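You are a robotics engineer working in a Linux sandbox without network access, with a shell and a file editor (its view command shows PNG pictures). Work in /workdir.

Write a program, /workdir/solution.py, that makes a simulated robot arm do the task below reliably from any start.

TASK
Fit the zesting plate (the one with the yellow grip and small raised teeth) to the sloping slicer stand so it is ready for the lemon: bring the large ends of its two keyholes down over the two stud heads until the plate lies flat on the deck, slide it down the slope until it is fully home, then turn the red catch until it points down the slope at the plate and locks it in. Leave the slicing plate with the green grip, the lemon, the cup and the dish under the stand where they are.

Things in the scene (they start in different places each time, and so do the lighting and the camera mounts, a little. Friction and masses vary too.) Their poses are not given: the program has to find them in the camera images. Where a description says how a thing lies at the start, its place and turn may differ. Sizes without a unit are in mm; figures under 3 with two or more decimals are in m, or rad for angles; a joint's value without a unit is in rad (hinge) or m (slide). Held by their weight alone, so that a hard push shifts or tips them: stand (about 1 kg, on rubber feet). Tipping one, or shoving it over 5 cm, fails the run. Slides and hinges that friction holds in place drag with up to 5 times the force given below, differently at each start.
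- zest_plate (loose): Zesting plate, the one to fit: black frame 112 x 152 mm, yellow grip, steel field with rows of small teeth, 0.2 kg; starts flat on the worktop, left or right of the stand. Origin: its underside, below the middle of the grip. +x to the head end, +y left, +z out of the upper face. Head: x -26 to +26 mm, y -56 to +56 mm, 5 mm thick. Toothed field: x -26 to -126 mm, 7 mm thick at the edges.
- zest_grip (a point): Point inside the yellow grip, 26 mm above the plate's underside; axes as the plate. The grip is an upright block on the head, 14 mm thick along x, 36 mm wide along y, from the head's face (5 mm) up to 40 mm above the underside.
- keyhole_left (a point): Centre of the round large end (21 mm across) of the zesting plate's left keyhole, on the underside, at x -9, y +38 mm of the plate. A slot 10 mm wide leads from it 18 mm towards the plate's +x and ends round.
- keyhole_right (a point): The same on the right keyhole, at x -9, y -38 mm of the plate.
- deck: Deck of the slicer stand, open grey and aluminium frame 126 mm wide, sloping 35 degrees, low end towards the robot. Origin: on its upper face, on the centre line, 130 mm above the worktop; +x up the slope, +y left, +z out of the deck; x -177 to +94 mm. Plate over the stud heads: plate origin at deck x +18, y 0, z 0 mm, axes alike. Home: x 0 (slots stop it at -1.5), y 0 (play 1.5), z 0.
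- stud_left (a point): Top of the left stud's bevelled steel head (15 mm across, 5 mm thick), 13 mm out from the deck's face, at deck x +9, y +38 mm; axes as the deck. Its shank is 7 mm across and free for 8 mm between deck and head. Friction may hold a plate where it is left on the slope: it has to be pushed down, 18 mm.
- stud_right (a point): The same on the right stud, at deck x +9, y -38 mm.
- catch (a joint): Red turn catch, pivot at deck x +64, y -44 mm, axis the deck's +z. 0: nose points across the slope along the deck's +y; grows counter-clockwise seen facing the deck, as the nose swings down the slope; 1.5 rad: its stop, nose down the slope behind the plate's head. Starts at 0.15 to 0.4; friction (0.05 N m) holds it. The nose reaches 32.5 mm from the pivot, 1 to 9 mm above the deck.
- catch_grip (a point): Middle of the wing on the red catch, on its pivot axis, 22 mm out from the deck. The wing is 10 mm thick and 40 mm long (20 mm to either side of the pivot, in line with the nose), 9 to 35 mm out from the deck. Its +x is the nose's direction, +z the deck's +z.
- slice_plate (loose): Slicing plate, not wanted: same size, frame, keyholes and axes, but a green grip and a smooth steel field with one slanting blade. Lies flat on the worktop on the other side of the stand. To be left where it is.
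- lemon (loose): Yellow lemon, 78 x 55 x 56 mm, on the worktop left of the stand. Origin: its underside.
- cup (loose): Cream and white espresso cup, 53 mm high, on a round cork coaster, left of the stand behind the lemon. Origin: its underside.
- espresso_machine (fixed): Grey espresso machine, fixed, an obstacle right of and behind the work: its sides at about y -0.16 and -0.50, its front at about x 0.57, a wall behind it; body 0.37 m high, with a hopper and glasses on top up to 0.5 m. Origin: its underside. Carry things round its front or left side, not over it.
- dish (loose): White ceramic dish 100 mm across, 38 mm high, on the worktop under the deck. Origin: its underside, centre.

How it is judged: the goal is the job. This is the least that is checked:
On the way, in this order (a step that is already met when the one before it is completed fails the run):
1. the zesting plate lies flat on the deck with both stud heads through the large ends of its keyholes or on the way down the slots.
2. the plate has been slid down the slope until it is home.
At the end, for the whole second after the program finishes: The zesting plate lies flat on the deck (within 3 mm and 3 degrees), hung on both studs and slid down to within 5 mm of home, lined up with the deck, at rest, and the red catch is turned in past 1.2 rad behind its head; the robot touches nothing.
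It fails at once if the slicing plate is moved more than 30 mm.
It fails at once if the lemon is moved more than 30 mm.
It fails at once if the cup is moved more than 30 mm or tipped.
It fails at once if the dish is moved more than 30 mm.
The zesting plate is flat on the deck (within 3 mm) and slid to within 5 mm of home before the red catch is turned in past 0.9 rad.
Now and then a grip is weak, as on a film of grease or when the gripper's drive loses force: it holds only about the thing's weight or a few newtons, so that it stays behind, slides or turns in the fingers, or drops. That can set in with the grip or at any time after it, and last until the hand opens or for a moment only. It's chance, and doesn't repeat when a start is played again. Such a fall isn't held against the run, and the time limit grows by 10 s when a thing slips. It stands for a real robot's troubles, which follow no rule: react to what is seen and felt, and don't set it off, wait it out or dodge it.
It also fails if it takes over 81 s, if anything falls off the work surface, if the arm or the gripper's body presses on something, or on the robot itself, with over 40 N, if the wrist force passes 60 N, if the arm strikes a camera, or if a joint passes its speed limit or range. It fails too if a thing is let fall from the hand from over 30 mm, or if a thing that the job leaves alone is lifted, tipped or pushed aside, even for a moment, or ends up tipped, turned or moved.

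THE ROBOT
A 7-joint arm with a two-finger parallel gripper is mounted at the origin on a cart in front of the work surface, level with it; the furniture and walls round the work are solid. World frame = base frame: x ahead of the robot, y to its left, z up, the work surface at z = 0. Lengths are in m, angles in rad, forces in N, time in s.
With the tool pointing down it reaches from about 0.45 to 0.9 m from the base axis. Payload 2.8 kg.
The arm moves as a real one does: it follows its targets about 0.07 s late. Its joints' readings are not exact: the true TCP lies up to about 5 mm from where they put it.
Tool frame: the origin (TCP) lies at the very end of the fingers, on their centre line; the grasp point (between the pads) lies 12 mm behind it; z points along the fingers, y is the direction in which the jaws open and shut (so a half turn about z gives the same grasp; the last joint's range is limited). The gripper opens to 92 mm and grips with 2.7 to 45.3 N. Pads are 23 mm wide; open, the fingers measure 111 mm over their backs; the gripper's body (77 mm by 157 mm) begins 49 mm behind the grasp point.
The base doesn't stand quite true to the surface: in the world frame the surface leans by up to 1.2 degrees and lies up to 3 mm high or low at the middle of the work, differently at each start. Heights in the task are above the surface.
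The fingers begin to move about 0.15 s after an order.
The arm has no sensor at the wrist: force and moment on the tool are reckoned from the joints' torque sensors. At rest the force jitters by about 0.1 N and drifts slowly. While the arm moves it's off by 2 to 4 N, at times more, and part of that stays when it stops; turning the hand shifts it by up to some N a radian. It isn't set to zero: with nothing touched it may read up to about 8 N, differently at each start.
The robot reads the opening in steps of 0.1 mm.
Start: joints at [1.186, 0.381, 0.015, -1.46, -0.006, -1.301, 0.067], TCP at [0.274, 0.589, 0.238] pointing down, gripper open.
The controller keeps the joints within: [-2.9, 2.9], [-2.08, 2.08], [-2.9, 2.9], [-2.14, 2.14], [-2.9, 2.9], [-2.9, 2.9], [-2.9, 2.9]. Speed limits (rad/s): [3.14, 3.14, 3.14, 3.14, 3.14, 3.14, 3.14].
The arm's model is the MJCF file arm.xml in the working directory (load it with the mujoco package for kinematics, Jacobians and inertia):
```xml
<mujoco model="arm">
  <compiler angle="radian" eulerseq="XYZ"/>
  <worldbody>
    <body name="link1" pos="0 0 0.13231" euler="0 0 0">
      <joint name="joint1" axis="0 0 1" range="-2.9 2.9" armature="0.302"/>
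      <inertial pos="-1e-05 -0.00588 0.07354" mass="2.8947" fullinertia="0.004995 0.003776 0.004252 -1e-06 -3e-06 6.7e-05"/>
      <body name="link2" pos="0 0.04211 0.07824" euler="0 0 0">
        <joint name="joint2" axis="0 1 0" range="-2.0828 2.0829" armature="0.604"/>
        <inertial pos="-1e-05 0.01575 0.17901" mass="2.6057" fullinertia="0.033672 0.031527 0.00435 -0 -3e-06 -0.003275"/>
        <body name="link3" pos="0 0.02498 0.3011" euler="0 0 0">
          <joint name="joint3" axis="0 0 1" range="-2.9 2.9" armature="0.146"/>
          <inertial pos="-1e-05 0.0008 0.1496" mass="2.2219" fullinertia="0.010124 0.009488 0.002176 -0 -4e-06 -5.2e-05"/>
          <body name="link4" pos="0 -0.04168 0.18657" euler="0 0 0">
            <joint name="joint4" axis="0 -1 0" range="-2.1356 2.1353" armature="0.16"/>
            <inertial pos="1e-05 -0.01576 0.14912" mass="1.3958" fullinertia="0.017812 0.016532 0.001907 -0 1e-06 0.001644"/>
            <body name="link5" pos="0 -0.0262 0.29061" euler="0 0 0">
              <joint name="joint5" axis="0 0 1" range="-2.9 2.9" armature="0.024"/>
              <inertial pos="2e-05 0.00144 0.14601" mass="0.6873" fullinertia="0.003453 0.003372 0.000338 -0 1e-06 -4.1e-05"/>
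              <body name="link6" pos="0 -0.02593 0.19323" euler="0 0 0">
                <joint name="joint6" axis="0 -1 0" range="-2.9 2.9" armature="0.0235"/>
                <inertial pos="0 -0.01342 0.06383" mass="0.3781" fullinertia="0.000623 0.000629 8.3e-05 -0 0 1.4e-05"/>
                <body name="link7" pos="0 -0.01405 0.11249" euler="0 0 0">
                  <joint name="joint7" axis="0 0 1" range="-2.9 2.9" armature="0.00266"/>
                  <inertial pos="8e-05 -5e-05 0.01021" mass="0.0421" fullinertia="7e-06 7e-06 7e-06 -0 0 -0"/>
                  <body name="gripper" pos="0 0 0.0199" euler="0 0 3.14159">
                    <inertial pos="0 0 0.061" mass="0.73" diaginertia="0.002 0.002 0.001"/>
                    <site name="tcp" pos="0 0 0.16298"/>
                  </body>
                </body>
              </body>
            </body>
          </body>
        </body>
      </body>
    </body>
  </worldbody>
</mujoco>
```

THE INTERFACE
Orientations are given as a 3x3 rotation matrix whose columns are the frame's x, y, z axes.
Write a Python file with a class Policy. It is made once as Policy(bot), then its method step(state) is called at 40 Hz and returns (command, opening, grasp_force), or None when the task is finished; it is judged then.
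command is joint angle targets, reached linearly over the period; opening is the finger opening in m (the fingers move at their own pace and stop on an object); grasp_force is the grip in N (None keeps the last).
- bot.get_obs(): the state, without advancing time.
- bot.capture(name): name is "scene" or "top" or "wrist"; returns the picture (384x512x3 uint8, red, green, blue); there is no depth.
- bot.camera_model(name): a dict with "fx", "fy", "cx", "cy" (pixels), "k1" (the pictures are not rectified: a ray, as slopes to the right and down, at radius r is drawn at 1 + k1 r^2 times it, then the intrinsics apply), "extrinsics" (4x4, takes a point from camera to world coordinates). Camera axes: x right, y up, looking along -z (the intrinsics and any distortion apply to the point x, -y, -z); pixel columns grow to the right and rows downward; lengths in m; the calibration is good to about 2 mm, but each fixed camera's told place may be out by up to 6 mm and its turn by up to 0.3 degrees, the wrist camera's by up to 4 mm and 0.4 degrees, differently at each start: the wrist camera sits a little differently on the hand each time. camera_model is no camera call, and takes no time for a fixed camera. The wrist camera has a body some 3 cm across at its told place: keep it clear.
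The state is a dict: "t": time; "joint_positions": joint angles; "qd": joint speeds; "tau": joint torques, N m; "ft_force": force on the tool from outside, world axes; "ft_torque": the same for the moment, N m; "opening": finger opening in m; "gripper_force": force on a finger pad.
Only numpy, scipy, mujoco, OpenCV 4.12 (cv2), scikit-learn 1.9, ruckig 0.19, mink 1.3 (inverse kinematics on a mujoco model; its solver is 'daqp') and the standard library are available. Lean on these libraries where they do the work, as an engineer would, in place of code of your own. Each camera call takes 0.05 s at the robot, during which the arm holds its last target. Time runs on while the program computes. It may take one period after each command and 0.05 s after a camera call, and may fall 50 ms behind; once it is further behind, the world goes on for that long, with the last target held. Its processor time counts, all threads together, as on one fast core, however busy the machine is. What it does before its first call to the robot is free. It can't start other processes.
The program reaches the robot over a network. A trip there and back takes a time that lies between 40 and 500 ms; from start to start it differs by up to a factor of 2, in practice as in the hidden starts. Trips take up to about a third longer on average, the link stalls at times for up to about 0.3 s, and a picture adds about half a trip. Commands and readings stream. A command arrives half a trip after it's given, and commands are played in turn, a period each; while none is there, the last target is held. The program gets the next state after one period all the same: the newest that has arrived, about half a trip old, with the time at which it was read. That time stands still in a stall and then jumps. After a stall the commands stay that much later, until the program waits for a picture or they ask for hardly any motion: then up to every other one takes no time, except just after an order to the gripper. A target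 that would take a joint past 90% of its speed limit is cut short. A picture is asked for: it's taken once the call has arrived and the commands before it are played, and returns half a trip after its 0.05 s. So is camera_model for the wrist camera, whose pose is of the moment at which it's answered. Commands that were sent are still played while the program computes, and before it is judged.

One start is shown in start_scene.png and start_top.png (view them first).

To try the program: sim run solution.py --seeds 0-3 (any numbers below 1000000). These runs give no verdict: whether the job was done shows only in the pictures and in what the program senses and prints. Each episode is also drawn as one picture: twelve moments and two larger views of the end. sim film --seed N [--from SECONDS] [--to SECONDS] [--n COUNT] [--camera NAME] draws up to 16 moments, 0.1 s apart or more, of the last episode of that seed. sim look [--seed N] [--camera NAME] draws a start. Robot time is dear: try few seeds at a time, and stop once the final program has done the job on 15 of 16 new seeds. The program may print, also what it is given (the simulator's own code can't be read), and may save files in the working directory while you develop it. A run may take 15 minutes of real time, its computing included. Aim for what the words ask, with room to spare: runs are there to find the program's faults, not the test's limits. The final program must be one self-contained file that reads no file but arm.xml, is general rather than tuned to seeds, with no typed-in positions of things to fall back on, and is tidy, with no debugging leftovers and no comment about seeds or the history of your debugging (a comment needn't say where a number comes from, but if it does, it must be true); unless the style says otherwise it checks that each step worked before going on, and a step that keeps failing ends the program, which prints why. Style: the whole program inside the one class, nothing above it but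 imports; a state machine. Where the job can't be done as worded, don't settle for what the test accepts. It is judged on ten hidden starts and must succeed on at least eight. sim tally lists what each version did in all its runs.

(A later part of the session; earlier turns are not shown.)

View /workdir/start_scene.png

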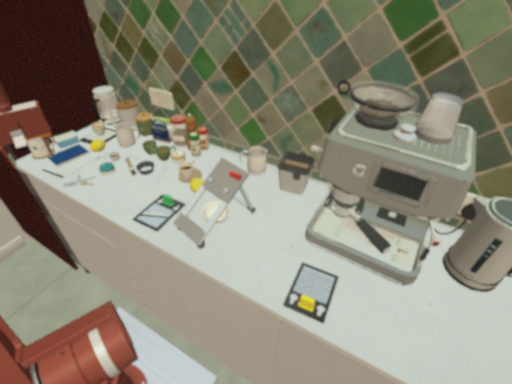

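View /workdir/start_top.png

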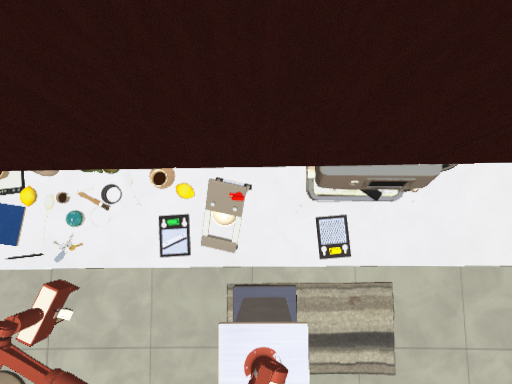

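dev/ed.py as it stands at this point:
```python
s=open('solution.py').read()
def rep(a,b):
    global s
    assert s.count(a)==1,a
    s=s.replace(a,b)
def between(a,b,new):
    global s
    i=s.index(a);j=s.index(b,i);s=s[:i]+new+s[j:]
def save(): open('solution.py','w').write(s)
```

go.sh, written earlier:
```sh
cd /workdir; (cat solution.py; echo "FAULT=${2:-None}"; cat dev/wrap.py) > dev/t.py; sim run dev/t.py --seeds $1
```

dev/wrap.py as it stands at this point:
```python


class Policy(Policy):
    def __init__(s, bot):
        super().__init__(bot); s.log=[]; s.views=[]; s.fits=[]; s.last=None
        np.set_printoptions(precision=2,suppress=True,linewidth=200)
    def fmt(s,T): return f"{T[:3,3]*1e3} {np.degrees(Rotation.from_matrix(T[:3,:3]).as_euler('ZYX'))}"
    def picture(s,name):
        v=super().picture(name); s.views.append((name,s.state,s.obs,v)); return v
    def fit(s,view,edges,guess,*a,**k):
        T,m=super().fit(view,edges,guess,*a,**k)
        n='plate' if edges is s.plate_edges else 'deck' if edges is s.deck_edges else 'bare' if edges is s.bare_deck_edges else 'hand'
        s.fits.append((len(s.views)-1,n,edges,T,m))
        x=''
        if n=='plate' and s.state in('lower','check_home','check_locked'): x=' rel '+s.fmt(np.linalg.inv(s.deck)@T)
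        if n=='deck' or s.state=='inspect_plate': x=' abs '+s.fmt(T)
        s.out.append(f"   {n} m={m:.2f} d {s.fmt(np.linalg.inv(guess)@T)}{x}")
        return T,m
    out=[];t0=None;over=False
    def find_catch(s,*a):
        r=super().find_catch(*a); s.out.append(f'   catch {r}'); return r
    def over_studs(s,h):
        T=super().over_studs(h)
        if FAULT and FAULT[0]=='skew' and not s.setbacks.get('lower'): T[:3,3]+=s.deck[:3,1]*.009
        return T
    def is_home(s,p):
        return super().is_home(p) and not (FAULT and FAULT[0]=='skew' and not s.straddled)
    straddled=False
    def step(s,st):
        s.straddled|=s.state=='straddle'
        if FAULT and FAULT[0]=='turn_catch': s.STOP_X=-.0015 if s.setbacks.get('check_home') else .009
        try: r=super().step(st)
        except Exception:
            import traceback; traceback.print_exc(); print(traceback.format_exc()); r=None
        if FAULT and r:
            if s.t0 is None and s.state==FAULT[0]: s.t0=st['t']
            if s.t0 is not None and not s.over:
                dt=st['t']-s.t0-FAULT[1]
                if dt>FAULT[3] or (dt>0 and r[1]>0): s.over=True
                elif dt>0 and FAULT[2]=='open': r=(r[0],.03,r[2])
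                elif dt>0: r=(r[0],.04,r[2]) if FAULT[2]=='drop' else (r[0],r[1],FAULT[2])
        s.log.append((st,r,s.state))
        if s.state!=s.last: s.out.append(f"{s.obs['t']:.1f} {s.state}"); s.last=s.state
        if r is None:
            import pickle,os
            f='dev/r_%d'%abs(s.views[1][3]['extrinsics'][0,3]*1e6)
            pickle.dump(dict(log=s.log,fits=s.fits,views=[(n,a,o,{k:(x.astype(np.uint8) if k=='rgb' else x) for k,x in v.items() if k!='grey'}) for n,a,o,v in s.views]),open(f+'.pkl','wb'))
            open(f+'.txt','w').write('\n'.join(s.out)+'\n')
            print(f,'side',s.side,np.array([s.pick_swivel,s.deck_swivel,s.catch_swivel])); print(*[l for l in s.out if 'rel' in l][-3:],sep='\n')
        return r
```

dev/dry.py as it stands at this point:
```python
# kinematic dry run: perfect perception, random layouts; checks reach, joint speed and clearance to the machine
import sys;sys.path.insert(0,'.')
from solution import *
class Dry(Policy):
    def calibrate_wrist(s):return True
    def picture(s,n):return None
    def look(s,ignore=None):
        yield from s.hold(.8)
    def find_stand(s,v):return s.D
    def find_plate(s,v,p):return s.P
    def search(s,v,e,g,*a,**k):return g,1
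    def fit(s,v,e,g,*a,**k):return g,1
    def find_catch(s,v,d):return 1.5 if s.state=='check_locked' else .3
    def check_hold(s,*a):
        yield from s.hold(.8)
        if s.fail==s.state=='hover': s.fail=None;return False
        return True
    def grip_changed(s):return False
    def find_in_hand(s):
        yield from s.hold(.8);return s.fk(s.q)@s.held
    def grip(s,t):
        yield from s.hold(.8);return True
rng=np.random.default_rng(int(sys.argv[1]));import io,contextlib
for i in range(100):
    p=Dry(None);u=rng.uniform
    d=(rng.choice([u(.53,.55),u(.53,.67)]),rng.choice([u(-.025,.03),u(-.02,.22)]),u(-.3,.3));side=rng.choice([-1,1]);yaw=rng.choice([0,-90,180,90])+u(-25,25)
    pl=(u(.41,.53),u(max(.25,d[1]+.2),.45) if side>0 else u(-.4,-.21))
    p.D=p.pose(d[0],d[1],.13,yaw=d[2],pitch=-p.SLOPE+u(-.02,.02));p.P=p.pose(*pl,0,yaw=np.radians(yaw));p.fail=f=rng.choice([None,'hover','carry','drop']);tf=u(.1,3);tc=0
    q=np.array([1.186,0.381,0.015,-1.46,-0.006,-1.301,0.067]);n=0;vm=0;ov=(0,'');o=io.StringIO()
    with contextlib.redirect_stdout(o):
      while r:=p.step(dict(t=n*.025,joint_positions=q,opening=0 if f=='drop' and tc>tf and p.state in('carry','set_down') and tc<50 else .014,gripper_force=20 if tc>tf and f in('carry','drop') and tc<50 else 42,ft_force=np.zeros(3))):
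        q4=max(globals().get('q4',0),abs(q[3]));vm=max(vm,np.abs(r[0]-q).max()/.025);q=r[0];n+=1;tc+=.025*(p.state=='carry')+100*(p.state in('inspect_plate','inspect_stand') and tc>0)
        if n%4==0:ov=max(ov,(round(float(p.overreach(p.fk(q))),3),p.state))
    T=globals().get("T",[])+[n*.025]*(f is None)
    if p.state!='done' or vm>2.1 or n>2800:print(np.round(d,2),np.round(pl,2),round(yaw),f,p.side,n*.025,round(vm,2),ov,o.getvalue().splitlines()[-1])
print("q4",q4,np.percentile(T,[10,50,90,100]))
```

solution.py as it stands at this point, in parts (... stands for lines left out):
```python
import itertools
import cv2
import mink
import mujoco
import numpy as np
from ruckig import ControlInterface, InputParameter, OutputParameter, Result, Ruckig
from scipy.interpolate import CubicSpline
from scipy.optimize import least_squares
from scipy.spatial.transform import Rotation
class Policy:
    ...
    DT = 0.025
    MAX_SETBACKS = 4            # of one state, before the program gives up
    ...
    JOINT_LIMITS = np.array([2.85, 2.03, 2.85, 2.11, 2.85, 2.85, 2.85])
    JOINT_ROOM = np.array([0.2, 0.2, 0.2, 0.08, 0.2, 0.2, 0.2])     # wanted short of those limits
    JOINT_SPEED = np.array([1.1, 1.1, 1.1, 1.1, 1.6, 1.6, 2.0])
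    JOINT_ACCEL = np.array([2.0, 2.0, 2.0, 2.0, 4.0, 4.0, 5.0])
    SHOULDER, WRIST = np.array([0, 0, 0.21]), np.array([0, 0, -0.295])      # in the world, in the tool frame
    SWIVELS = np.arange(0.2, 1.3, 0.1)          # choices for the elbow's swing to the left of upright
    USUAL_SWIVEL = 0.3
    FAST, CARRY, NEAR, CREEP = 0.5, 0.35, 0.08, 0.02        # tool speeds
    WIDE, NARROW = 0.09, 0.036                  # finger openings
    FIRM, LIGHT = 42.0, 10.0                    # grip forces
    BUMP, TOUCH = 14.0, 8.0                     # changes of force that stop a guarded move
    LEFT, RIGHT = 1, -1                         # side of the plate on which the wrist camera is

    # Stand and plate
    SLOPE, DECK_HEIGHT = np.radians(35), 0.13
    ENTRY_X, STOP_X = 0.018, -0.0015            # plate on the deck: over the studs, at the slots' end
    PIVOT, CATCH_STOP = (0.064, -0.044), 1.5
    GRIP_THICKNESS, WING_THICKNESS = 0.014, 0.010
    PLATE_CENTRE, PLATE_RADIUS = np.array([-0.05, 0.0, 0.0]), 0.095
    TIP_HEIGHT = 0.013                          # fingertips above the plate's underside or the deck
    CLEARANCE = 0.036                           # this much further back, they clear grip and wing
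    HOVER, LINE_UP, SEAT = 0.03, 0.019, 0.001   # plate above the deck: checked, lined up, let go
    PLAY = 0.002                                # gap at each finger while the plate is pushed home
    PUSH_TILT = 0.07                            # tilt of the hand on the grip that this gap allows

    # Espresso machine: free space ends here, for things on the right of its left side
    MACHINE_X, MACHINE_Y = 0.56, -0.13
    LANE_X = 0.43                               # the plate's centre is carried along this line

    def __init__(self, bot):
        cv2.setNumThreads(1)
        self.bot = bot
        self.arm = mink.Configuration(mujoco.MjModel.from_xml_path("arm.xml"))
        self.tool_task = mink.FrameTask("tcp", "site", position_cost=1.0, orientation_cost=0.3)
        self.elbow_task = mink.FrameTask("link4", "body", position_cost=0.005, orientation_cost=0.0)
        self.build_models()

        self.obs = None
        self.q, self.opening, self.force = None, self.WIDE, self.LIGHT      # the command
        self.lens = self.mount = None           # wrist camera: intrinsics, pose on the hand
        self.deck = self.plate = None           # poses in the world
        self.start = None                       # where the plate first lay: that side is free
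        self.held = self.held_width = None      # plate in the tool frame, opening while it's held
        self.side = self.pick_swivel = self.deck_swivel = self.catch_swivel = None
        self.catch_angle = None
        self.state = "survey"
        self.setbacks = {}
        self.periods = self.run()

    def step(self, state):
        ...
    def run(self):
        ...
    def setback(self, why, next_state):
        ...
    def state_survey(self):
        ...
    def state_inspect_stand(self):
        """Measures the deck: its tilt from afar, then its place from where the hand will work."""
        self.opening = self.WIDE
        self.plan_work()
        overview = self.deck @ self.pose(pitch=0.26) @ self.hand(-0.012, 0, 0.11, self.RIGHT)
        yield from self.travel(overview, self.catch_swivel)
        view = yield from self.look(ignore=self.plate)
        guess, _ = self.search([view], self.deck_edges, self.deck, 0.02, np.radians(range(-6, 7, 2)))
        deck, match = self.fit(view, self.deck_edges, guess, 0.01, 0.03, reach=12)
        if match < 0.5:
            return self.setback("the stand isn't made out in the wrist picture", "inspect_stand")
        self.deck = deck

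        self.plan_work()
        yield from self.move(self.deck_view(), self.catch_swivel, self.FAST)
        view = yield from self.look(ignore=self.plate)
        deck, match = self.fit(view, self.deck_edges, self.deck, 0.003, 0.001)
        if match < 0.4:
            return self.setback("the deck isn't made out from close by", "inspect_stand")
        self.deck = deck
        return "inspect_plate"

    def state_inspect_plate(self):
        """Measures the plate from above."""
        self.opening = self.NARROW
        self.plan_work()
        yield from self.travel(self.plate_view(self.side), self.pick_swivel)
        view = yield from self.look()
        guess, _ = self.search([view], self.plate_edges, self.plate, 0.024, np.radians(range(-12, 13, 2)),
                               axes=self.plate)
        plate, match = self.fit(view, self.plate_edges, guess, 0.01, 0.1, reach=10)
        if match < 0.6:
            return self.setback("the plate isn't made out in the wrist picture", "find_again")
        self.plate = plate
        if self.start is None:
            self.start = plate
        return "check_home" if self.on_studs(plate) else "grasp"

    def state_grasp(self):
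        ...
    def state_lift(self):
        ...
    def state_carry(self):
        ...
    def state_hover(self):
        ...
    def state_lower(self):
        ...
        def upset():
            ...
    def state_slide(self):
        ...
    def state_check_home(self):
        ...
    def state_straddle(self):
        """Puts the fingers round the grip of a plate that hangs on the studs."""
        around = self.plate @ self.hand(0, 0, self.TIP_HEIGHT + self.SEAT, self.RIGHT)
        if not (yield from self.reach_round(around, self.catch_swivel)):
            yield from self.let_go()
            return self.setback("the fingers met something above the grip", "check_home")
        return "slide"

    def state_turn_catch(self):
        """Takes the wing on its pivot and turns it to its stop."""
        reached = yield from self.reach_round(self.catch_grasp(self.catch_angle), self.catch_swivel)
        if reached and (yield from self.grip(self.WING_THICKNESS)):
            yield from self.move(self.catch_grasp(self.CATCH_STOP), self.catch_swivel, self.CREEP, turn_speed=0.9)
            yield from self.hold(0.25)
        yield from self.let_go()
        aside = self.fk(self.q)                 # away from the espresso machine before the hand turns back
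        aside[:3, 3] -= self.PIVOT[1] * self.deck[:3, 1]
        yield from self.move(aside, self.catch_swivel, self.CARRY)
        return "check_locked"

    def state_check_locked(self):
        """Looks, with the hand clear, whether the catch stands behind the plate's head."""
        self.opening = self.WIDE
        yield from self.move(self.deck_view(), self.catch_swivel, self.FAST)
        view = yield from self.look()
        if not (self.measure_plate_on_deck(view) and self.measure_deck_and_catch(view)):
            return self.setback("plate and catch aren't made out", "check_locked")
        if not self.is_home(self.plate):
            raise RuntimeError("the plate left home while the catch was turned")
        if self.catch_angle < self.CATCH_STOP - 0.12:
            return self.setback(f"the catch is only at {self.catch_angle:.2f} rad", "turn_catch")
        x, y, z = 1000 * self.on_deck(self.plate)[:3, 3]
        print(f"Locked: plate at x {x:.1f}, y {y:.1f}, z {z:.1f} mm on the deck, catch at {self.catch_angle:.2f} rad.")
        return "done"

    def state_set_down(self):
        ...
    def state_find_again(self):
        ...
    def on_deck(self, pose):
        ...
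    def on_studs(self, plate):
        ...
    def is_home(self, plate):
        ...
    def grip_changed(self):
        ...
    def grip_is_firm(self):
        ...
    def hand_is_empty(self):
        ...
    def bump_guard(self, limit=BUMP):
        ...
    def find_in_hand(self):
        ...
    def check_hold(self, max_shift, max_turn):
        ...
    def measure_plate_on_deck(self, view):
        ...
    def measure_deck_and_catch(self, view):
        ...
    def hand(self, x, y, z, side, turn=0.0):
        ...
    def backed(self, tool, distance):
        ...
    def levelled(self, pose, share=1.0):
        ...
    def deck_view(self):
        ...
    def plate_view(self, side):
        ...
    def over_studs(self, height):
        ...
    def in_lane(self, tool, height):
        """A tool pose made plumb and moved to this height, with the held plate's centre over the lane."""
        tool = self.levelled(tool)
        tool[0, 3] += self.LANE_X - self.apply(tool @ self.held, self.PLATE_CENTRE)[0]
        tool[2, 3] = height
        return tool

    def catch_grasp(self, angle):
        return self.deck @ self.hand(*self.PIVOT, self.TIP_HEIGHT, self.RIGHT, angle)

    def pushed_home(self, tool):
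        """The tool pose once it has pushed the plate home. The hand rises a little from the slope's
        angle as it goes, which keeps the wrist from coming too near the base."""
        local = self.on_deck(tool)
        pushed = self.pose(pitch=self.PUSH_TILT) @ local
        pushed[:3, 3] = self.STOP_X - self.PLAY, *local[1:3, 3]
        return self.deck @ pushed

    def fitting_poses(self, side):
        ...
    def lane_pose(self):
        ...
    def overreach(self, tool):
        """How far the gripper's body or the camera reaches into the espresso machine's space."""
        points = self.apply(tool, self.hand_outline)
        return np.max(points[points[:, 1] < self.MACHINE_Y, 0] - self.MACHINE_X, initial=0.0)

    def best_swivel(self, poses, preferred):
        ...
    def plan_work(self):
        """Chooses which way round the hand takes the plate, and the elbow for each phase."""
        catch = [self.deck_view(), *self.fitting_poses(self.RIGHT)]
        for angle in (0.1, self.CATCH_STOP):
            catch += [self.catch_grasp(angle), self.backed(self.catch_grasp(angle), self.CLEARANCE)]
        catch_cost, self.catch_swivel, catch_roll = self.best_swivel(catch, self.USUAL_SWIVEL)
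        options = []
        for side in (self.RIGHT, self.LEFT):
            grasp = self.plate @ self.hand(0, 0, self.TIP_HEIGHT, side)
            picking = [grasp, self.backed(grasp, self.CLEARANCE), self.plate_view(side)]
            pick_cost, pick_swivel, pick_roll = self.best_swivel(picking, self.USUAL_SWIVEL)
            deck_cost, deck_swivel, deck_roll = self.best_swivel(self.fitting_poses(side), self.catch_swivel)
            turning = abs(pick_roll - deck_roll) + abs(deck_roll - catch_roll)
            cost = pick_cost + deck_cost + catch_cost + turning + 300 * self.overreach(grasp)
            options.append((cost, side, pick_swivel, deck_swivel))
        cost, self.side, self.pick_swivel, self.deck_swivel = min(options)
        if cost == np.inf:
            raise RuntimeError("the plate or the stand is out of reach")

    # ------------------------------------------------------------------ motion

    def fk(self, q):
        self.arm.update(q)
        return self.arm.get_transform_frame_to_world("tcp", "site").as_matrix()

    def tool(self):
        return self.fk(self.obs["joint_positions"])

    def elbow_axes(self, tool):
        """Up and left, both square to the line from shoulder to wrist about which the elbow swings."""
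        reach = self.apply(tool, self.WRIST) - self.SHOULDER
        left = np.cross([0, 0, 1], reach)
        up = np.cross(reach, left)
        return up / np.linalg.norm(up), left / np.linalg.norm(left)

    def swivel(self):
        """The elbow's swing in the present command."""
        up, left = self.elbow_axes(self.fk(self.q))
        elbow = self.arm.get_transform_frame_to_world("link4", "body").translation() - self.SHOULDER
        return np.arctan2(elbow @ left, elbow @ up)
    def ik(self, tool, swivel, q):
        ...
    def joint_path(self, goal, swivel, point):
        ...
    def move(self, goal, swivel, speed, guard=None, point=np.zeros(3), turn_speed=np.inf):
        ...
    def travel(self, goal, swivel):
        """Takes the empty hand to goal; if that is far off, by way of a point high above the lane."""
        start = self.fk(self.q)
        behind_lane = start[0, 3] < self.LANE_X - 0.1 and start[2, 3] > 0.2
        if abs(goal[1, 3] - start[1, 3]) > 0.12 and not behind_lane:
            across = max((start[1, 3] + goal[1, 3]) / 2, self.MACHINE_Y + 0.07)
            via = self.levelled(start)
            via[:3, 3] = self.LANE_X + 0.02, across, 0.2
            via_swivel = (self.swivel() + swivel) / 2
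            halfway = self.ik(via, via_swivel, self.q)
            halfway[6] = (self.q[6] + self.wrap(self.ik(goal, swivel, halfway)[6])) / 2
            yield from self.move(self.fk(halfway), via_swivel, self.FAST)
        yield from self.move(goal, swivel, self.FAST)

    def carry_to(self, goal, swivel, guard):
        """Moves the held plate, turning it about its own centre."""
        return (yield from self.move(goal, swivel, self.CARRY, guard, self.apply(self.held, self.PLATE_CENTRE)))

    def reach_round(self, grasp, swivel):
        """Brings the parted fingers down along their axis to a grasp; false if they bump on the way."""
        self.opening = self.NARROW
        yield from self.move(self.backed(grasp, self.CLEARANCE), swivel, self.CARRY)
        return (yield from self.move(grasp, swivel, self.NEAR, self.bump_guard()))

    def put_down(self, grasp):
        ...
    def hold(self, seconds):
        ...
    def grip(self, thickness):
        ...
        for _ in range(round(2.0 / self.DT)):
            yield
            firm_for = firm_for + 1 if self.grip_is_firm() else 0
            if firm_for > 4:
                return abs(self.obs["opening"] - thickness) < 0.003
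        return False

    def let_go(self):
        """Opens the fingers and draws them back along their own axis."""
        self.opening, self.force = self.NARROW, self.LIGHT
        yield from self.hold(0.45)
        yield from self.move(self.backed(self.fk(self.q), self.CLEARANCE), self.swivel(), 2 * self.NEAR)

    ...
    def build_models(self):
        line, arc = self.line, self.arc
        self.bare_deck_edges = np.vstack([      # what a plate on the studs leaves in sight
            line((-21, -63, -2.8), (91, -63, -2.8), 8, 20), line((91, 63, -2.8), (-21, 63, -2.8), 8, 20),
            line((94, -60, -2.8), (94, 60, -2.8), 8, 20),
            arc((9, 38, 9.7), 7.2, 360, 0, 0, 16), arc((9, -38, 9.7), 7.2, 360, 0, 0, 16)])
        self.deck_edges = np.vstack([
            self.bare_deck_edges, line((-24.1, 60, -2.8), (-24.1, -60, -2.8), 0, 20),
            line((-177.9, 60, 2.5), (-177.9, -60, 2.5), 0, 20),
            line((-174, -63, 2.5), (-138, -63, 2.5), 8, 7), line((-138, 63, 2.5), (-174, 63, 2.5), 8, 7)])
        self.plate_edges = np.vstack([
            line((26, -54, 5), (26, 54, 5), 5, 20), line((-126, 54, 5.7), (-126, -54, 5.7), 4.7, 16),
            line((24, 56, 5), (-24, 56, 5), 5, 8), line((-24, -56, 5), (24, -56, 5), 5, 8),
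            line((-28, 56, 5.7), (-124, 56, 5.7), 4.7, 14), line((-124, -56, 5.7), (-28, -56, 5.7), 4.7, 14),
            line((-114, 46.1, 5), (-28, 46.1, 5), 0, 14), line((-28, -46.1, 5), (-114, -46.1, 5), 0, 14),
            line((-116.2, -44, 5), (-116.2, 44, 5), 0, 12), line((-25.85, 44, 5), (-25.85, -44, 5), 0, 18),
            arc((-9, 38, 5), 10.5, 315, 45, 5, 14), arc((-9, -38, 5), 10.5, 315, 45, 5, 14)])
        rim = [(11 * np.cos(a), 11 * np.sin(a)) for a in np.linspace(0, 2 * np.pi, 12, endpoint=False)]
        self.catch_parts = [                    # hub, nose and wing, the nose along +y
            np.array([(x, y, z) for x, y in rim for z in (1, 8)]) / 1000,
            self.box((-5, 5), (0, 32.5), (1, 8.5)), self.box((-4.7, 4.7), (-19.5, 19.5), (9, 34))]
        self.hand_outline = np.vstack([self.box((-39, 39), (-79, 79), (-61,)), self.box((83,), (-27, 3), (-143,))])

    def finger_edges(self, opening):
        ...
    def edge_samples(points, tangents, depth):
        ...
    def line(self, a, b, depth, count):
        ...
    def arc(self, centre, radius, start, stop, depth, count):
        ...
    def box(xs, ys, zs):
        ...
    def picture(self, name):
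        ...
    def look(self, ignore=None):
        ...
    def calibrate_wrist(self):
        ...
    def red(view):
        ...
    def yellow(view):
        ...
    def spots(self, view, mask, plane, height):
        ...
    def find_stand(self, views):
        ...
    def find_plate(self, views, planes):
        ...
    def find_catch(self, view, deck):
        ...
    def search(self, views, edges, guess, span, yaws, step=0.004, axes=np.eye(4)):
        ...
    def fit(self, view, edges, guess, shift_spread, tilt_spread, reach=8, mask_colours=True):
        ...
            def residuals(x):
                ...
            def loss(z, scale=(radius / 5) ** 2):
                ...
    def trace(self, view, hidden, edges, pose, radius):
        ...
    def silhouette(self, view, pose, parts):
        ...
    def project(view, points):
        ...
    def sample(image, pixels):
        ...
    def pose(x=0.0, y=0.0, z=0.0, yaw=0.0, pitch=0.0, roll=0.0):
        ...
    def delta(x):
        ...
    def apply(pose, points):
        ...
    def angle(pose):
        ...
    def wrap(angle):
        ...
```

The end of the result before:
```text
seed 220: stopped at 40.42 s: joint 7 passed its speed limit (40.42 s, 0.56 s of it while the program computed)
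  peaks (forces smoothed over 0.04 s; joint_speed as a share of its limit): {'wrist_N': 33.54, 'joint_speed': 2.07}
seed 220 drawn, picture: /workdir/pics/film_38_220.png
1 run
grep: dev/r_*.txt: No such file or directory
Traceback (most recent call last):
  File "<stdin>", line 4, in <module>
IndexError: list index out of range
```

```bash
cd /workdir; python - <<'E'
s=open('dev/wrap.py').read()
s=s.replace("        if r is None:\n","        if FAULT==('dump',) and s.state=='turn_catch' and len(s.log)%10==0:\n            import pickle; pickle.dump((s.log[-400:],s.deck),open('dev/dump.pkl','wb'))\n        if r is None:\n")
open('dev/wrap.py','w').write(s)
E
sim film --seed 220 --from 36.5 --to 40.4 --n 12 --camera top; sh dev/go.sh 220 "('dump',)"; cat > dev/dd.py <<'E'
import sys,pickle,glob;sys.path.insert(0,'.')
from solution import *
np.set_printoptions(precision=1,suppress=True,linewidth=200)
L,deck=pickle.load(open('dev/dump.pkl','rb'));p=Policy(None);print(deck[:3,3]*1e3,np.degrees(np.arctan2(deck[1,0],deck[0,0])))
B=p.box((-38.5,38.5),(-78.5,78.5),(-61,-130))
for s,r,st in L[::6]:
    if st in('turn_catch','check_locked') and r:
        T=p.fk(s['joint_positions']);b=p.apply(T,B)*1e3;c=p.apply(T,np.array([.0675,-.012,-.143]))*1e3
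        print(round(s['t'],1),s['ft_force'],b[::2][b[::2,1].argmin()],b[1::2][b[1::2,1].argmin()],c,round(s['opening']*1e3),((s['joint_positions']-r[0])*1e3)[[0,4,6]],s['tau'][6].round(2))
E
python dev/dd.py
```

```text
picture: /workdir/pics/part_3_220.png
seed 220: stopped at 39.67 s: joint 7 passed its speed limit (39.67 s, 0.53 s of it while the program computed)
  peaks (forces smoothed over 0.04 s; joint_speed as a share of its limit): {'wrist_N': 32.91, 'joint_speed': 1.57}
seed 220 drawn, picture: /workdir/pics/film_39_220.png
1 run
[647.1 -47.5 127.9] 11.628097228051768
32.2 [-2.3 12.3  1.1] [ 550.2 -108.8  192.1] [ 510.5 -118.2  247.8] [ 580.7 -133.7  311.3] 90 [ 0.2  0.2 -0. ] -0.15
32.4 [-2.4 12.4  1.1] [ 550.2 -108.8  192.1] [ 510.5 -118.2  247.8] [ 580.7 -133.7  311.3] 90 [10.5  8.6  0.3] -0.21
32.5 [-2.2 11.4  1.4] [ 550.2 -109.3  192. ] [ 510.6 -118.7  247.7] [ 580.9 -134.1  311.2] 83 [35.7 25.9 11.3] -0.14
32.7 [-2.  13.1 -3. ] [ 552.  -110.9  191.9] [ 512.5 -120.3  247.7] [ 582.9 -134.4  311.2] 50 [36.3 13.  49.7] -0.46
32.8 [-0.3 12.3  0.8] [ 557.3 -116.5  194.7] [ 517.7 -125.8  250.4] [ 588.  -136.9  314.7] 36 [35.4  2.  83.6] 0.18
33.0 [-2.3 12.9 -1.6] [ 564.5 -124.1  199.2] [ 524.7 -133.5  254.7] [ 594.8 -140.3  319.9] 36 [ 43.2   3.2 104.1] -0.26
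33.1 [-1.  13.7 -1.1] [ 574.3 -134.2  203.5] [ 534.5 -143.6  259.1] [ 604.2 -144.5  325. ] 36 [ 43.2   3.5 107.7] 0.19
33.3 [-2.8 12.   1.1] [ 585.  -144.7  208.2] [ 545.2 -154.1  263.7] [ 614.1 -148.6  330.2] 36 [38.2  3.4 98.1] 0.27
33.4 [-1.8 12.6 -1. ] [ 594.9 -154.   212.6] [ 555.  -163.4  268.1] [ 623.  -152.1  334.9] 36 [29.3  2.8 77.2] 0.29
33.6 [-1.4 12.7  0.7] [ 603.8 -162.   216.6] [ 563.9 -171.4  272.1] [ 630.7 -155.   339. ] 36 [16.4  1.7 44.6] 0.64
33.8 [-1.1 11.9 -1.1] [ 609.3 -166.7  218.6] [ 569.6 -176.1  274.2] [ 635.6 -156.5  340.9] 36 [ 5.6  0.6 15.9] 0.49
33.9 [-2.6 11.6 -1. ] [ 611.5 -168.4  219. ] [ 571.8 -177.8  274.6] [ 637.6 -157.   341.2] 36 [1.2 0.6 2.1] 0.39
34.0 [-2.7 11.7 -1.4] [ 611.9 -168.5  218.8] [ 572.2 -177.9  274.5] [ 638.  -156.9  341. ] 36 [11.9  9.4 -5.8] 0.31
34.2 [-3.3 12.1 -2. ] [ 612.5 -168.2  217.7] [ 573.  -177.6  273.4] [ 638.9 -156.4  339.8] 36 [23.4 14.4 -9.1] 0.29
34.3 [-2.6 13.1 -1.8] [ 614.7 -168.   217.1] [ 575.1 -177.4  272.7] [ 640.9 -156.2  339.2] 36 [11.3 -5.1  4.3] 0.47
34.5 [-3.  14.1  0.9] [ 616.  -168.   215.6] [ 576.2 -177.4  271.2] [ 641.9 -156.2  337.9] 36 [ 10.6 -14.7  11. ] 0.65
34.6 [-0.9 10.7  1. ] [ 618.3 -167.1  210.3] [ 578.6 -176.5  266. ] [ 644.3 -155.4  332.6] 36 [ 11.8 -16.1  12.4] 0.7
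34.8 [-1.6 11.5 -0.6] [ 621.  -166.   203.2] [ 581.4 -175.4  258.9] [ 647.4 -154.4  325.4] 36 [ 10.8 -15.4  11.9] 0.53
34.9 [-2.8 10.7 -0.8] [ 625.1 -165.1  197.9] [ 585.6 -174.5  253.6] [ 651.5 -153.5  320.1] 36 [  8.2 -12.4   9.6] 0.3
35.1 [-3.1 11.6 -1.3] [ 628.9 -164.3  193.7] [ 589.3 -173.8  249.4] [ 655.1 -152.7  315.9] 36 [ 4.9 -7.7  6. ] 0.26
35.2 [-2.  11.7 -0.6] [ 631.1 -163.9  191.1] [ 591.5 -173.3  246.8] [ 657.4 -152.2  313.3] 36 [ 2.1 -3.5  2.7] 0.49
35.4 [-4.4 11.4 -0.6] [ 632.3 -163.6  189.7] [ 592.7 -173.   245.4] [ 658.5 -152.   311.9] 36 [ 0.2 -0.5  0.3] 0.22
35.5 [-4.4 11.7 -0.9] [ 632.5 -163.6  189.6] [ 592.9 -173.   245.3] [ 658.7 -152.   311.8] 36 [-0.  0. -0.] 0.18
35.7 [-4.2 11.9 -0.7] [ 632.6 -163.6  189.6] [ 592.9 -173.   245.3] [ 658.7 -152.   311.8] 36 [-0.  0. -0.] 0.23
35.8 [-4.3 11.8 -0.8] [ 632.6 -163.6  189.6] [ 592.9 -173.   245.3] [ 658.7 -152.   311.8] 30 [-0.  0. -0.] 0.21
36.0 [-3.7 10.7 -1.8] [ 632.2 -163.5  189.2] [ 592.5 -172.9  244.9] [ 658.5 -152.3  311.5] 10 [-0.3 -0.   4.8] 0.36
36.1 [-4.8 11.2 -0.9] [ 632.2 -163.5  189.2] [ 592.5 -172.9  244.9] [ 658.5 -152.4  311.4] 10 [1.9 2.5 8.9] 0.22
36.3 [-5.2 11.3 -0.2] [ 632.2 -163.6  189.2] [ 592.6 -173.   244.9] [ 658.5 -152.3  311.4] 10 [15.2 16.7 52.9] 0.12
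36.4 [-9.8 12.9  2.4] [ 634.1 -164.8  190.1] [ 594.6 -174.3  245.9] [ 659.9 -151.3  312.2] 10 [  9.   10.4 147.3] 0.22
36.6 [-8.8 13.3  1.1] [ 640.  -168.1  193.3] [ 600.4 -177.6  249.1] [ 663.3 -147.4  314.9] 10 [ -4.1  -2.6 207.3] 0.42
36.7 [-8.3 10.3  0.6] [ 649.1 -172.6  199.1] [ 609.5 -182.   254.8] [ 667.3 -140.3  319. ] 10 [ -6.4  -5.1 206.5] 0.44
36.9 [-8.  10.5 -4.5] [ 658.  -175.4  205.1] [ 618.4 -184.9  260.8] [ 670.2 -132.8  322.5] 10 [ -7.3  -5.  209.6] 0.2
37.0 [-15.1  16.5  -3.9] [ 659.7 -175.5  205.9] [ 619.9 -185.2  261.4] [ 669.7 -130.9  322.8] 10 [ -8.3   7.4 297.1] -1.57
37.2 [-16.3  15.7  -3.6] [ 659.9 -175.4  206.2] [ 620.1 -185.1  261.7] [ 669.5 -130.3  323. ] 10 [ -8.2   7.5 422. ] -1.72
37.3 [-15.8  15.1  -3.2] [ 660.  -175.4  206.3] [ 620.2 -185.1  261.8] [ 669.4 -130.1  323. ] 10 [ -7.9   7.9 550.1] -1.77
37.5 [-14.5  15.6  -2.6] [ 660.  -175.4  206.4] [ 620.2 -185.1  261.8] [ 669.4 -129.9  323. ] 10 [ -7.3   8.8 652.6] -1.62
37.6 [-14.1  15.1  -2.4] [ 660.1 -175.3  206.4] [ 620.2 -185.1  261.9] [ 669.3 -129.8  323. ] 10 [ -5.6  10.8 687.7] -1.73
37.8 [-14.4  16.5  -1.6] [ 660.1 -175.3  206.5] [ 620.2 -185.   262. ] [ 669.2 -129.6  323.1] 10 [ -3.9  11.9 686.9] -1.5
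38.0 [-14.8  16.2  -1.8] [ 660.1 -175.2  206.5] [ 620.2 -185.   262. ] [ 669.2 -129.5  323.1] 10 [ -3.5  12.2 686. ] -1.61
38.1 [-15.3  16.3  -1.4] [ 660.1 -175.2  206.5] [ 620.2 -184.9  262. ] [ 669.2 -129.5  323.1] 10 [ -3.5  12.2 685.9] -1.62
38.2 [-20.6  21.1  -2.5] [ 661.2 -173.7  206.5] [ 621.6 -183.7  262.1] [ 669.3 -126.3  322.4] 10 [ -2.   11.6 661.4] -1.42
38.4 [-31.1  24.9  -9.8] [ 664.  -170.7  204. ] [ 625.5 -181.3  260.3] [ 667.2 -116.1  316.9] 29 [  0.5  10.4 547.3] -1.19
38.5 [-28.8  22.8 -13.8] [ 665.  -170.1  202.5] [ 626.8 -180.7  259. ] [ 666.6 -113.3  314.5] 36 [  2.1  11.9 512.6] -1.17
38.7 [-28.4  21.9 -15.3] [ 665.3 -169.9  201.9] [ 627.3 -180.5  258.5] [ 666.6 -112.5  313.6] 36 [ 13.5  27.6 492.2] -1.17
38.9 [-28.5  21.6 -12.4] [ 665.4 -169.7  201.5] [ 627.6 -180.3  258.2] [ 666.4 -111.7  312.8] 36 [  7.8  28.3 482.2] -0.97
39.0 [-25.6  18.7 -22.6] [ 665.4 -169.1  201.8] [ 627.9 -179.8  258.7] [ 664.7 -109.1  312. ] 36 [-12.6  19.2 453. ] -1.38
39.1 [-24.6  20.7 -22.6] [ 664.1 -168.4  204.5] [ 626.6 -179.1  261.5] [ 662.9 -108.   314.5] 36 [-21.4  21.9 442.7] -1.11
39.3 [-24.3  24.4 -23.1] [ 660.5 -167.6  211.3] [ 623.1 -178.6  268.2] [ 658.8 -107.   321.2] 36 [-20.8  21.3 436.9] -0.79
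```

```bash
cd /workdir; python - <<'E'
import sys;sys.path.insert(0,'dev')
from ed import *
import ed
rep("    GRIP_THICKNESS, WING_THICKNESS = 0.014, 0.010\n","    CATCH_HALFWAY, CATCH_TOLERANCE = 0.8, 0.12\n    GRIP_THICKNESS, WING_THICKNESS, WING_LENGTH = 0.014, 0.010, 0.040\n")
rep("MACHINE_X, MACHINE_Y = 0.56, -0.13","MACHINE_X, MACHINE_Y = 0.56, -0.14")
rep("self.MACHINE_Y + 0.07","self.MACHINE_Y + 0.08")
rep('''    WIDE, NARROW = 0.09, 0.036                  # finger openings''','''    WIDE, SLACK = 0.09, 0.022                   # finger opening: for a clear view, beyond a thing's width''')
ed.s=ed.s.replace("catch_swivel","view_swivel")
rep("        self.catch_angle = None\n","        self.catch_angle = self.catch_goal = None\n")
rep('''        self.opening = self.NARROW
        self.plan_work()''','''        self.opening = self.GRIP_THICKNESS + self.SLACK
        self.plan_work()''')
between("    def state_turn_catch","    def state_check_locked",'''    def state_turn_catch(self):
        """Takes the wing on its pivot and turns it: to its stop, or halfway where room is short."""
        width, lean, self.catch_goal, swivel = self.plan_turn()
        start, end = (self.catch_grasp(angle, width, lean) for angle in (self.catch_angle, self.catch_goal))
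        if (yield from self.reach_round(start, swivel, width)) and (yield from self.grip(width)):
            pivot = self.apply(np.linalg.inv(start) @ self.deck, np.array([*self.PIVOT, 0.022]))
            yield from self.move(end, swivel, self.CREEP, point=pivot, turn_speed=0.9)
            yield from self.hold(0.25)
        yield from self.let_go(width)
        return "check_locked"

''')
rep('''        if self.catch_angle < self.CATCH_STOP - 0.12:
            return self.setback(f"the catch is only at {self.catch_angle:.2f} rad", "turn_catch")
''','''        if self.catch_angle < self.catch_goal - self.CATCH_TOLERANCE:
            return self.setback(f"the catch is only at {self.catch_angle:.2f} rad", "turn_catch")
        if self.catch_goal < self.CATCH_STOP:
            return "turn_catch"
''')
between("    def catch_grasp","    def pushed_home",'''    def catch_grasp(self, angle, width, lean):
        """Tool pose on the wing, taken by its faces or by its ends, the hand leaning to the left."""
        turn = angle if width == self.WING_THICKNESS else angle - np.pi / 2
        height = self.TIP_HEIGHT + self.PAD * (1 + np.sin(lean))
        return self.deck @ self.hand(*self.PIVOT, height, self.RIGHT, turn) @ self.pose(pitch=lean) @ self.pose(z=self.PAD)

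''')
rep("        return self.deck @ self.hand(*self.PIVOT, height, self.RIGHT, turn) @ self.pose(pitch=lean) @ self.pose(z=self.PAD)","        pads = self.deck @ self.hand(*self.PIVOT, height, self.RIGHT, turn) @ self.pose(pitch=lean)\n        return pads @ self.pose(z=self.PAD)")
rep("    FIRM, LIGHT","    PAD = 0.012                                 # from a pad's grasp point to its tip and its sides\n    FIRM, LIGHT")
rep('''        return np.max(points[points[:, 1] < self.MACHINE_Y, 0] - self.MACHINE_X, initial=0.0)''','''        return np.max(np.minimum(points[:, 0] - self.MACHINE_X, self.MACHINE_Y - points[:, 1]), initial=0.0)''')
rep('''        self.hand_outline = np.vstack([self.box((-39, 39), (-79, 79), (-61,)), self.box((83,), (-27, 3), (-143,))])''','''        self.hand_outline = np.vstack([         # points on the gripper's body and on the wrist camera
            self.box((-39, 0, 39), np.linspace(-79, 79, 7), (-61, -130)), self.box((83,), (-27, 3), (-143,))])''')
between("        catch = [self.deck_view()","        options = []",'''        viewing = [self.deck_view(), *self.fitting_poses(self.RIGHT)]
        view_cost, self.view_swivel, view_roll = self.best_swivel(viewing, self.USUAL_SWIVEL)
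''')
rep("abs(deck_roll - catch_roll)","abs(deck_roll - view_roll)");rep("deck_cost + catch_cost +","deck_cost + view_cost +")
rep('''            raise RuntimeError("the plate or the stand is out of reach")
''','''            raise RuntimeError("the plate or the stand is out of reach")

    def plan_turn(self):
        """Chooses the next hold on the catch: (width of the wing in the jaws, lean, goal angle, swivel).

        In a single turn the gripper's long body swings out to the right. If the espresso machine is
        near, the wing is turned halfway by its faces and then by its ends, with the hand leaning away.
        """
        if self.catch_angle < self.CATCH_HALFWAY - self.CATCH_TOLERANCE:
            width, goal = self.WING_THICKNESS, self.CATCH_HALFWAY
        else:
            width, goal = self.WING_LENGTH, self.CATCH_STOP
        options = []
        for hold in [(self.WING_THICKNESS, 0.0, self.CATCH_STOP), *((width, lean, goal) for lean in (0.0, 0.2, 0.35))]:
            sweep = [self.backed(self.catch_grasp(angle, *hold[:2]), back)
                     for angle in np.linspace(self.catch_angle, hold[2], 5) for back in (0, self.CLEARANCE)]
            cost, swivel, _ = self.best_swivel(sweep[:2] + sweep[-2:], self.view_swivel)
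            options.append((cost + 2 * len(options) ** 0.5 + 500 * max(map(self.overreach, sweep)), *hold, swivel))
        cost, *choice = min(options)
        if cost == np.inf:
            raise RuntimeError("the catch is out of reach")
        return choice
''')
rep('''        for hold in [(self.WING_THICKNESS, 0.0, self.CATCH_STOP), *((width, lean, goal) for lean in (0.0, 0.2, 0.35))]:
''','''        holds = [(self.WING_THICKNESS, 0.0, self.CATCH_STOP), (width, 0.2, goal), (width, 0.35, goal)]
        for rank, hold in enumerate(holds):
''')
rep("cost + 2 * len(options) ** 0.5 + 500","cost + rank + 500")
between("    def reach_round","        yield from self.move(self.backed(grasp, self.CLEARANCE)",'''    def reach_round(self, grasp, swivel, width=GRIP_THICKNESS):
        """Brings the parted fingers down along their axis to a grasp; false if they bump on the way."""
        self.opening = width + self.SLACK
''')
rep("    def let_go(self):","    def let_go(self, width=GRIP_THICKNESS):")
rep("self.opening, self.force = self.NARROW, self.LIGHT","self.opening, self.force = width + self.SLACK, self.LIGHT")
save()
s=open('dev/dry.py').read()
s=s.replace("return 1.5 if s.state=='check_locked' else .3","return s.catch_goal if s.state=='check_locked' else u(.15,.4)").replace("u(-.025,.03)","u(-.06,.0)").replace("u(-.3,.3))","u(-.25,.25))")
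s=s.replace("if n%4==0:ov=","if n%4==0 and p.state in('turn_catch','check_locked','check_home','lower','hover'):ov=").replace("if p.state!='done' or","if p.state!='done' or ov[0]>.017 or").replace("n>2800","n>3000").replace("u(-.4,-.21)","u(-.4,min(-.21,d[1]-.2))")
open('dev/dry.py','w').write(s)
E
grep -n NARROW solution.py; sed -n '/def joint_path/,/def move/p' solution.py; for i in 1 2 3 4; do OMP_NUM_THREADS=1 python dev/dry.py $i > dev/dry$i.txt 2>&1 & done; wait; cat dev/dry?.txt
```

```text
    def joint_path(self, goal, swivel, point):
        """Joint angles along a straight path of `point`, a point in the tool frame."""
        start, start_swivel = self.fk(self.q), self.swivel()
        swing = Rotation.align_vectors(goal[:3, 2], start[:3, 2])[0]
        rest = (swing.as_matrix() @ start[:3, :3]).T @ goal[:3, :3]
        shortest = np.arctan2(rest[1, 0], rest[0, 0])
        a, b = self.apply(start, point), self.apply(goal, point)
        for twist in (shortest, shortest - np.copysign(2 * np.pi, shortest)):
            path = [self.q]
            for s in np.linspace(0, 1, 13)[1:]:
                tool = self.delta(np.r_[0, 0, 0, s * swing.as_rotvec()]) @ start @ self.pose(yaw=s * twist)
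                tool[:3, 3] = a + s * (b - a) - tool[:3, :3] @ point
                path.append(self.ik(tool, start_swivel + s * (swivel - start_swivel), path[-1]))
            arrived = np.allclose(self.fk(path[-1]), goal, atol=1e-3)
            if arrived and np.all(np.abs(path) < self.JOINT_LIMITS + 0.015):
                return np.array(path), np.linalg.norm(b - a)
        raise RuntimeError("no path within the joint limits")

    def move(self, goal, swivel, speed, guard=None, point=np.zeros(3), turn_speed=np.inf):
[ 0.55 -0.05 -0.04] [0.49 0.43] 156 carry -1 65.05 1.83 (0.02, 'turn_catch') Locked: plate at x -1.5, y 0.0, z 0.0 mm on the deck, catch at 1.50 rad.
[ 0.55 -0.06  0.13] [ 0.46 -0.34] 161 carry -1 60.0 1.92 (0.023, 'turn_catch') Locked: plate at x -1.5, y 0.0, z 0.0 mm on the deck, catch at 1.50 rad.
[ 0.65 -0.02  0.14] [ 0.53 -0.3 ] 69 hover -1 75.95 1.8 (0.0, 'turn_catch') Locked: plate at x -1.5, y 0.0, z 0.0 mm on the deck, catch at 1.50 rad.
[ 0.54 -0.04  0.03] [0.48 0.44] -94 drop -1 63.5 1.95 (0.02, 'turn_catch') Locked: plate at x -1.5, y 0.0, z 0.0 mm on the deck, catch at 1.50 rad.
[ 0.65 -0.05 -0.13] [ 0.47 -0.32] 1 hover -1 58.875 1.22 (0.0, 'turn_catch') Gave up in state 'turn_catch': no path within the joint limits
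[ 0.6  -0.05 -0.06] [ 0.41 -0.27] 180 None -1 51.025000000000006 1.95 (0.025, 'turn_catch') Locked: plate at x -1.5, y -0.0, z 0.0 mm on the deck, catch at 1.50 rad.
[ 0.63 -0.06  0.18] [0.51 0.31] -99 carry -1 65.925 1.92 (0.036, 'turn_catch') Locked: plate at x -1.5, y -0.0, z 0.0 mm on the deck, catch at 1.50 rad.
[ 0.55 -0.04 -0.05] [ 0.5  -0.28] -4 drop -1 63.050000000000004 1.99 (0.018, 'turn_catch') Locked: plate at x -1.5, y 0.0, z -0.0 mm on the deck, catch at 1.50 rad.
[ 0.56 -0.06  0.01] [ 0.5  -0.28] -101 None -1 45.400000000000006 1.88 (0.03, 'turn_catch') Locked: plate at x -1.5, y 0.0, z 0.0 mm on the deck, catch at 1.50 rad.
[ 0.57 -0.06  0.25] [0.52 0.25] 175 carry -1 65.5 1.65 (0.018, 'turn_catch') Locked: plate at x -1.5, y 0.0, z 0.0 mm on the deck, catch at 1.50 rad.
[ 0.65 -0.05 -0.21] [ 0.43 -0.32] 81 drop -1 75.075 2.0 (0.024, 'turn_catch') Locked: plate at x -1.5, y -0.0, z 0.0 mm on the deck, catch at 1.50 rad.
[ 0.64 -0.05  0.12] [0.47 0.4 ] 167 drop -1 71.5 1.79 (0.033, 'turn_catch') Locked: plate at x -1.5, y 0.0, z 0.0 mm on the deck, catch at 1.50 rad.
[ 0.64 -0.06 -0.09] [0.47 0.32] -15 carry -1 32.85 1.15 (0.006, 'turn_catch') Gave up in state 'turn_catch': no path within the joint limits
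[ 0.57 -0.06 -0.1 ] [ 0.45 -0.35] -93 drop -1 64.575 1.99 (0.032, 'turn_catch') Locked: plate at x -1.5, y -0.0, z 0.0 mm on the deck, catch at 1.50 rad.
[ 0.54 -0.06  0.09] [0.49 0.35] 199 drop -1 65.10000000000001 1.79 (0.026, 'turn_catch') Locked: plate at x -1.5, y -0.0, z -0.0 mm on the deck, catch at 1.50 rad.
q4 2.092851143183636 [36.225 36.9   50.895 53.35 ]
[ 0.64 -0.05  0.08] [0.51 0.26] 108 drop -1 53.2 1.42 (0.0, 'turn_catch') Gave up in state 'turn_catch': no path within the joint limits
[ 0.55 -0.05  0.05] [0.53 0.3 ] 113 carry -1 56.45 1.83 (0.022, 'turn_catch') Locked: plate at x -1.5, y -0.0, z 0.0 mm on the deck, catch at 1.50 rad.
[ 0.55 -0.06  0.12] [0.49 0.43] -23 None -1 45.275000000000006 1.84 (0.025, 'turn_catch') Locked: plate at x -1.5, y 0.0, z -0.0 mm on the deck, catch at 1.50 rad.
[ 0.61 -0.01  0.22] [0.5  0.36] 10 hover -1 77.625 1.38 (0.0, 'turn_catch') Locked: plate at x -1.5, y 0.0, z -0.0 mm on the deck, catch at 1.50 rad.
[ 0.67 -0.05 -0.11] [0.42 0.28] 95 drop -1 52.95 1.46 (0.0, 'turn_catch') Gave up in state 'turn_catch': no path within the joint limits
[ 0.59 -0.02  0.22] [0.5  0.42] 101 hover -1 76.85000000000001 1.4 (0.002, 'turn_catch') Locked: plate at x -1.5, y 0.0, z -0.0 mm on the deck, catch at 1.50 rad.
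[ 0.67 -0.05 -0.2 ] [ 0.53 -0.36] -87 None -1 46.825 1.6 (0.025, 'turn_catch') Locked: plate at x -1.5, y 0.0, z 0.0 mm on the deck, catch at 1.50 rad.
[ 0.54 -0.06  0.22] [0.45 0.28] -17 hover -1 69.8 1.94 (0.019, 'turn_catch') Locked: plate at x -1.5, y -0.0, z -0.0 mm on the deck, catch at 1.50 rad.
[ 0.64 -0.04  0.15] [0.47 0.43] 199 None -1 35.125 1.64 (0.0, 'turn_catch') Gave up in state 'turn_catch': no path within the joint limits
[ 0.63 -0.06 -0.22] [0.5  0.26] -22 drop -1 64.875 1.99 (0.035, 'turn_catch') Locked: plate at x -1.5, y 0.0, z 0.0 mm on the deck, catch at 1.50 rad.
[ 0.6  -0.05 -0.24] [0.44 0.36] -91 hover -1 73.22500000000001 1.99 (0.031, 'turn_catch') Locked: plate at x -1.5, y -0.0, z 0.0 mm on the deck, catch at 1.50 rad.
[ 0.6  -0.05  0.09] [0.42 0.4 ] -102 hover -1 81.125 1.94 (0.023, 'turn_catch') Locked: plate at x -1.5, y 0.0, z -0.0 mm on the deck, catch at 1.50 rad.
[ 0.55 -0.06  0.03] [0.5  0.44] 66 carry -1 65.4 1.69 (0.033, 'turn_catch') Locked: plate at x -1.5, y 0.0, z 0.0 mm on the deck, catch at 1.50 rad.
q4 2.0976562761303708 [36.6   37.875 49.025 54.675]
[ 0.63 -0.05 -0.05] [0.43 0.44] 172 drop -1 69.675 1.77 (0.025, 'turn_catch') Locked: plate at x -1.5, y 0.0, z -0.0 mm on the deck, catch at 1.50 rad.
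[ 0.54 -0.05  0.06] [ 0.43 -0.3 ] 199 drop -1 65.4 1.86 (0.022, 'turn_catch') Locked: plate at x -1.5, y -0.0, z -0.0 mm on the deck, catch at 1.50 rad.
[ 0.53 -0.06  0.14] [0.51 0.41] -105 drop -1 65.22500000000001 1.9 (0.026, 'turn_catch') Locked: plate at x -1.5, y 0.0, z 0.0 mm on the deck, catch at 1.50 rad.
[ 0.65 -0.03  0.12] [0.47 0.33] 174 carry -1 52.95 1.54 (0.012, 'turn_catch') Gave up in state 'turn_catch': no path within the joint limits
[ 0.67 -0.03  0.04] [0.49 0.29] 87 carry -1 55.900000000000006 1.34 (0.0, 'turn_catch') Gave up in state 'turn_catch': no path within the joint limits
[ 0.57 -0.05 -0.1 ] [0.41 0.32] -108 drop -1 67.22500000000001 1.96 (0.027, 'turn_catch') Locked: plate at x -1.5, y -0.0, z -0.0 mm on the deck, catch at 1.50 rad.
[ 0.59 -0.01  0.13] [ 0.45 -0.38] -104 hover -1 76.72500000000001 1.41 (0.0, 'turn_catch') Locked: plate at x -1.5, y 0.0, z -0.0 mm on the deck, catch at 1.50 rad.
[ 0.63 -0.04 -0.1 ] [ 0.49 -0.29] 6 drop -1 51.825 1.99 (0.0, 'turn_catch') Gave up in state 'turn_catch': no path within the joint limits
[ 0.67 -0.03 -0.06] [0.45 0.43] -82 hover -1 60.125 2.0 (0.0, 'turn_catch') Gave up in state 'turn_catch': no path within the joint limits
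[ 0.67 -0.04  0.18] [0.42 0.31] -77 drop -1 62.800000000000004 2.0 (0.023, 'turn_catch') Gave up in state 'turn_catch': no path within the joint limits
[ 0.55 -0.06  0.2 ] [0.48 0.38] 167 hover -1 72.275 1.81 (0.022, 'turn_catch') Locked: plate at x -1.5, y -0.0, z -0.0 mm on the deck, catch at 1.50 rad.
[ 0.59 -0.04  0.23] [ 0.53 -0.36] 178 hover -1 78.47500000000001 2.0 (0.016, 'turn_catch') Locked: plate at x -1.5, y -0.0, z 0.0 mm on the deck, catch at 1.50 rad.
q4 2.0918162755905034 [36.0375 38.1625 45.7475 48.3   ]
[ 0.66 -0.05  0.06] [0.42 0.39] -90 None -1 34.5 1.98 (0.0, 'turn_catch') Gave up in state 'turn_catch': no path within the joint limits
[ 0.63 -0.02  0.2 ] [0.52 0.36] 4 hover -1 77.85000000000001 1.34 (0.001, 'turn_catch') Locked: plate at x -1.5, y 0.0, z -0.0 mm on the deck, catch at 1.50 rad.
[ 0.66 -0.03  0.12] [0.51 0.31] -20 drop -1 52.75 1.98 (0.0, 'turn_catch') Gave up in state 'turn_catch': no path within the joint limits
[ 0.66 -0.04  0.06] [ 0.45 -0.27] 100 None -1 33.95 1.77 (0.0, 'turn_catch') Gave up in state 'turn_catch': no path within the joint limits
[ 0.55 -0.06  0.  ] [ 0.5  -0.36] 173 drop -1 64.425 1.85 (0.024, 'turn_catch') Locked: plate at x -1.5, y 0.0, z -0.0 mm on the deck, catch at 1.50 rad.
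[ 0.63 -0.04  0.  ] [ 0.52 -0.37] 9 hover -1 79.2 1.69 (0.015, 'turn_catch') Locked: plate at x -1.5, y 0.0, z 0.0 mm on the deck, catch at 1.50 rad.
[ 0.54 -0.06  0.23] [ 0.53 -0.34] 6 drop -1 65.0 1.98 (0.019, 'turn_catch') Locked: plate at x -1.5, y -0.0, z 0.0 mm on the deck, catch at 1.50 rad.
[ 0.67 -0.05  0.13] [0.45 0.27] -87 carry -1 74.15 1.97 (0.028, 'turn_catch') Locked: plate at x -1.5, y 0.0, z 0.0 mm on the deck, catch at 1.50 rad.
[ 0.66 -0.03  0.11] [0.52 0.28] -9 carry -1 44.875 1.3 (0.0, 'turn_catch') Gave up in state 'turn_catch': no path within the joint limits
[ 0.64 -0.05  0.09] [ 0.5 -0.3] 96 None 1 51.425000000000004 2.0 (0.031, 'turn_catch') Gave up in state 'turn_catch': no path within the joint limits
[ 0.64 -0.06 -0.09] [ 0.45 -0.38] 76 drop -1 66.45 1.94 (0.032, 'turn_catch') Locked: plate at x -1.5, y -0.0, z 0.0 mm on the deck, catch at 1.50 rad.
[ 0.54 -0.05  0.16] [0.5  0.39] 69 drop -1 63.050000000000004 1.89 (0.018, 'turn_catch') Locked: plate at x -1.5, y 0.0, z 0.0 mm on the deck, catch at 1.50 rad.
[ 0.64 -0.04  0.  ] [0.47 0.41] 114 hover -1 84.05000000000001 1.7 (0.011, 'turn_catch') Locked: plate at x -1.5, y 0.0, z 0.0 mm on the deck, catch at 1.50 rad.
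[ 0.62 -0.05 -0.2 ] [0.47 0.29] 67 None -1 45.075 1.28 (0.026, 'turn_catch') Locked: plate at x -1.5, y 0.0, z -0.0 mm on the deck, catch at 1.50 rad.
[ 0.65 -0.03  0.04] [0.45 0.32] -98 carry -1 46.625 1.94 (0.0, 'turn_catch') Gave up in state 'turn_catch': no path within the joint limits
[ 0.67 -0.03  0.24] [0.44 0.41] 15 hover -1 79.22500000000001 1.59 (0.012, 'turn_catch') Locked: plate at x -1.5, y 0.0, z 0.0 mm on the deck, catch at 1.50 rad.
[ 0.6  -0.01  0.23] [ 0.51 -0.39] 98 hover -1 78.92500000000001 2.01 (0.0, 'turn_catch') Locked: plate at x -1.5, y 0.0, z 0.0 mm on the deck, catch at 1.50 rad.
q4 2.0870316922947545 [35.7625 39.     47.475  53.425 ]
```

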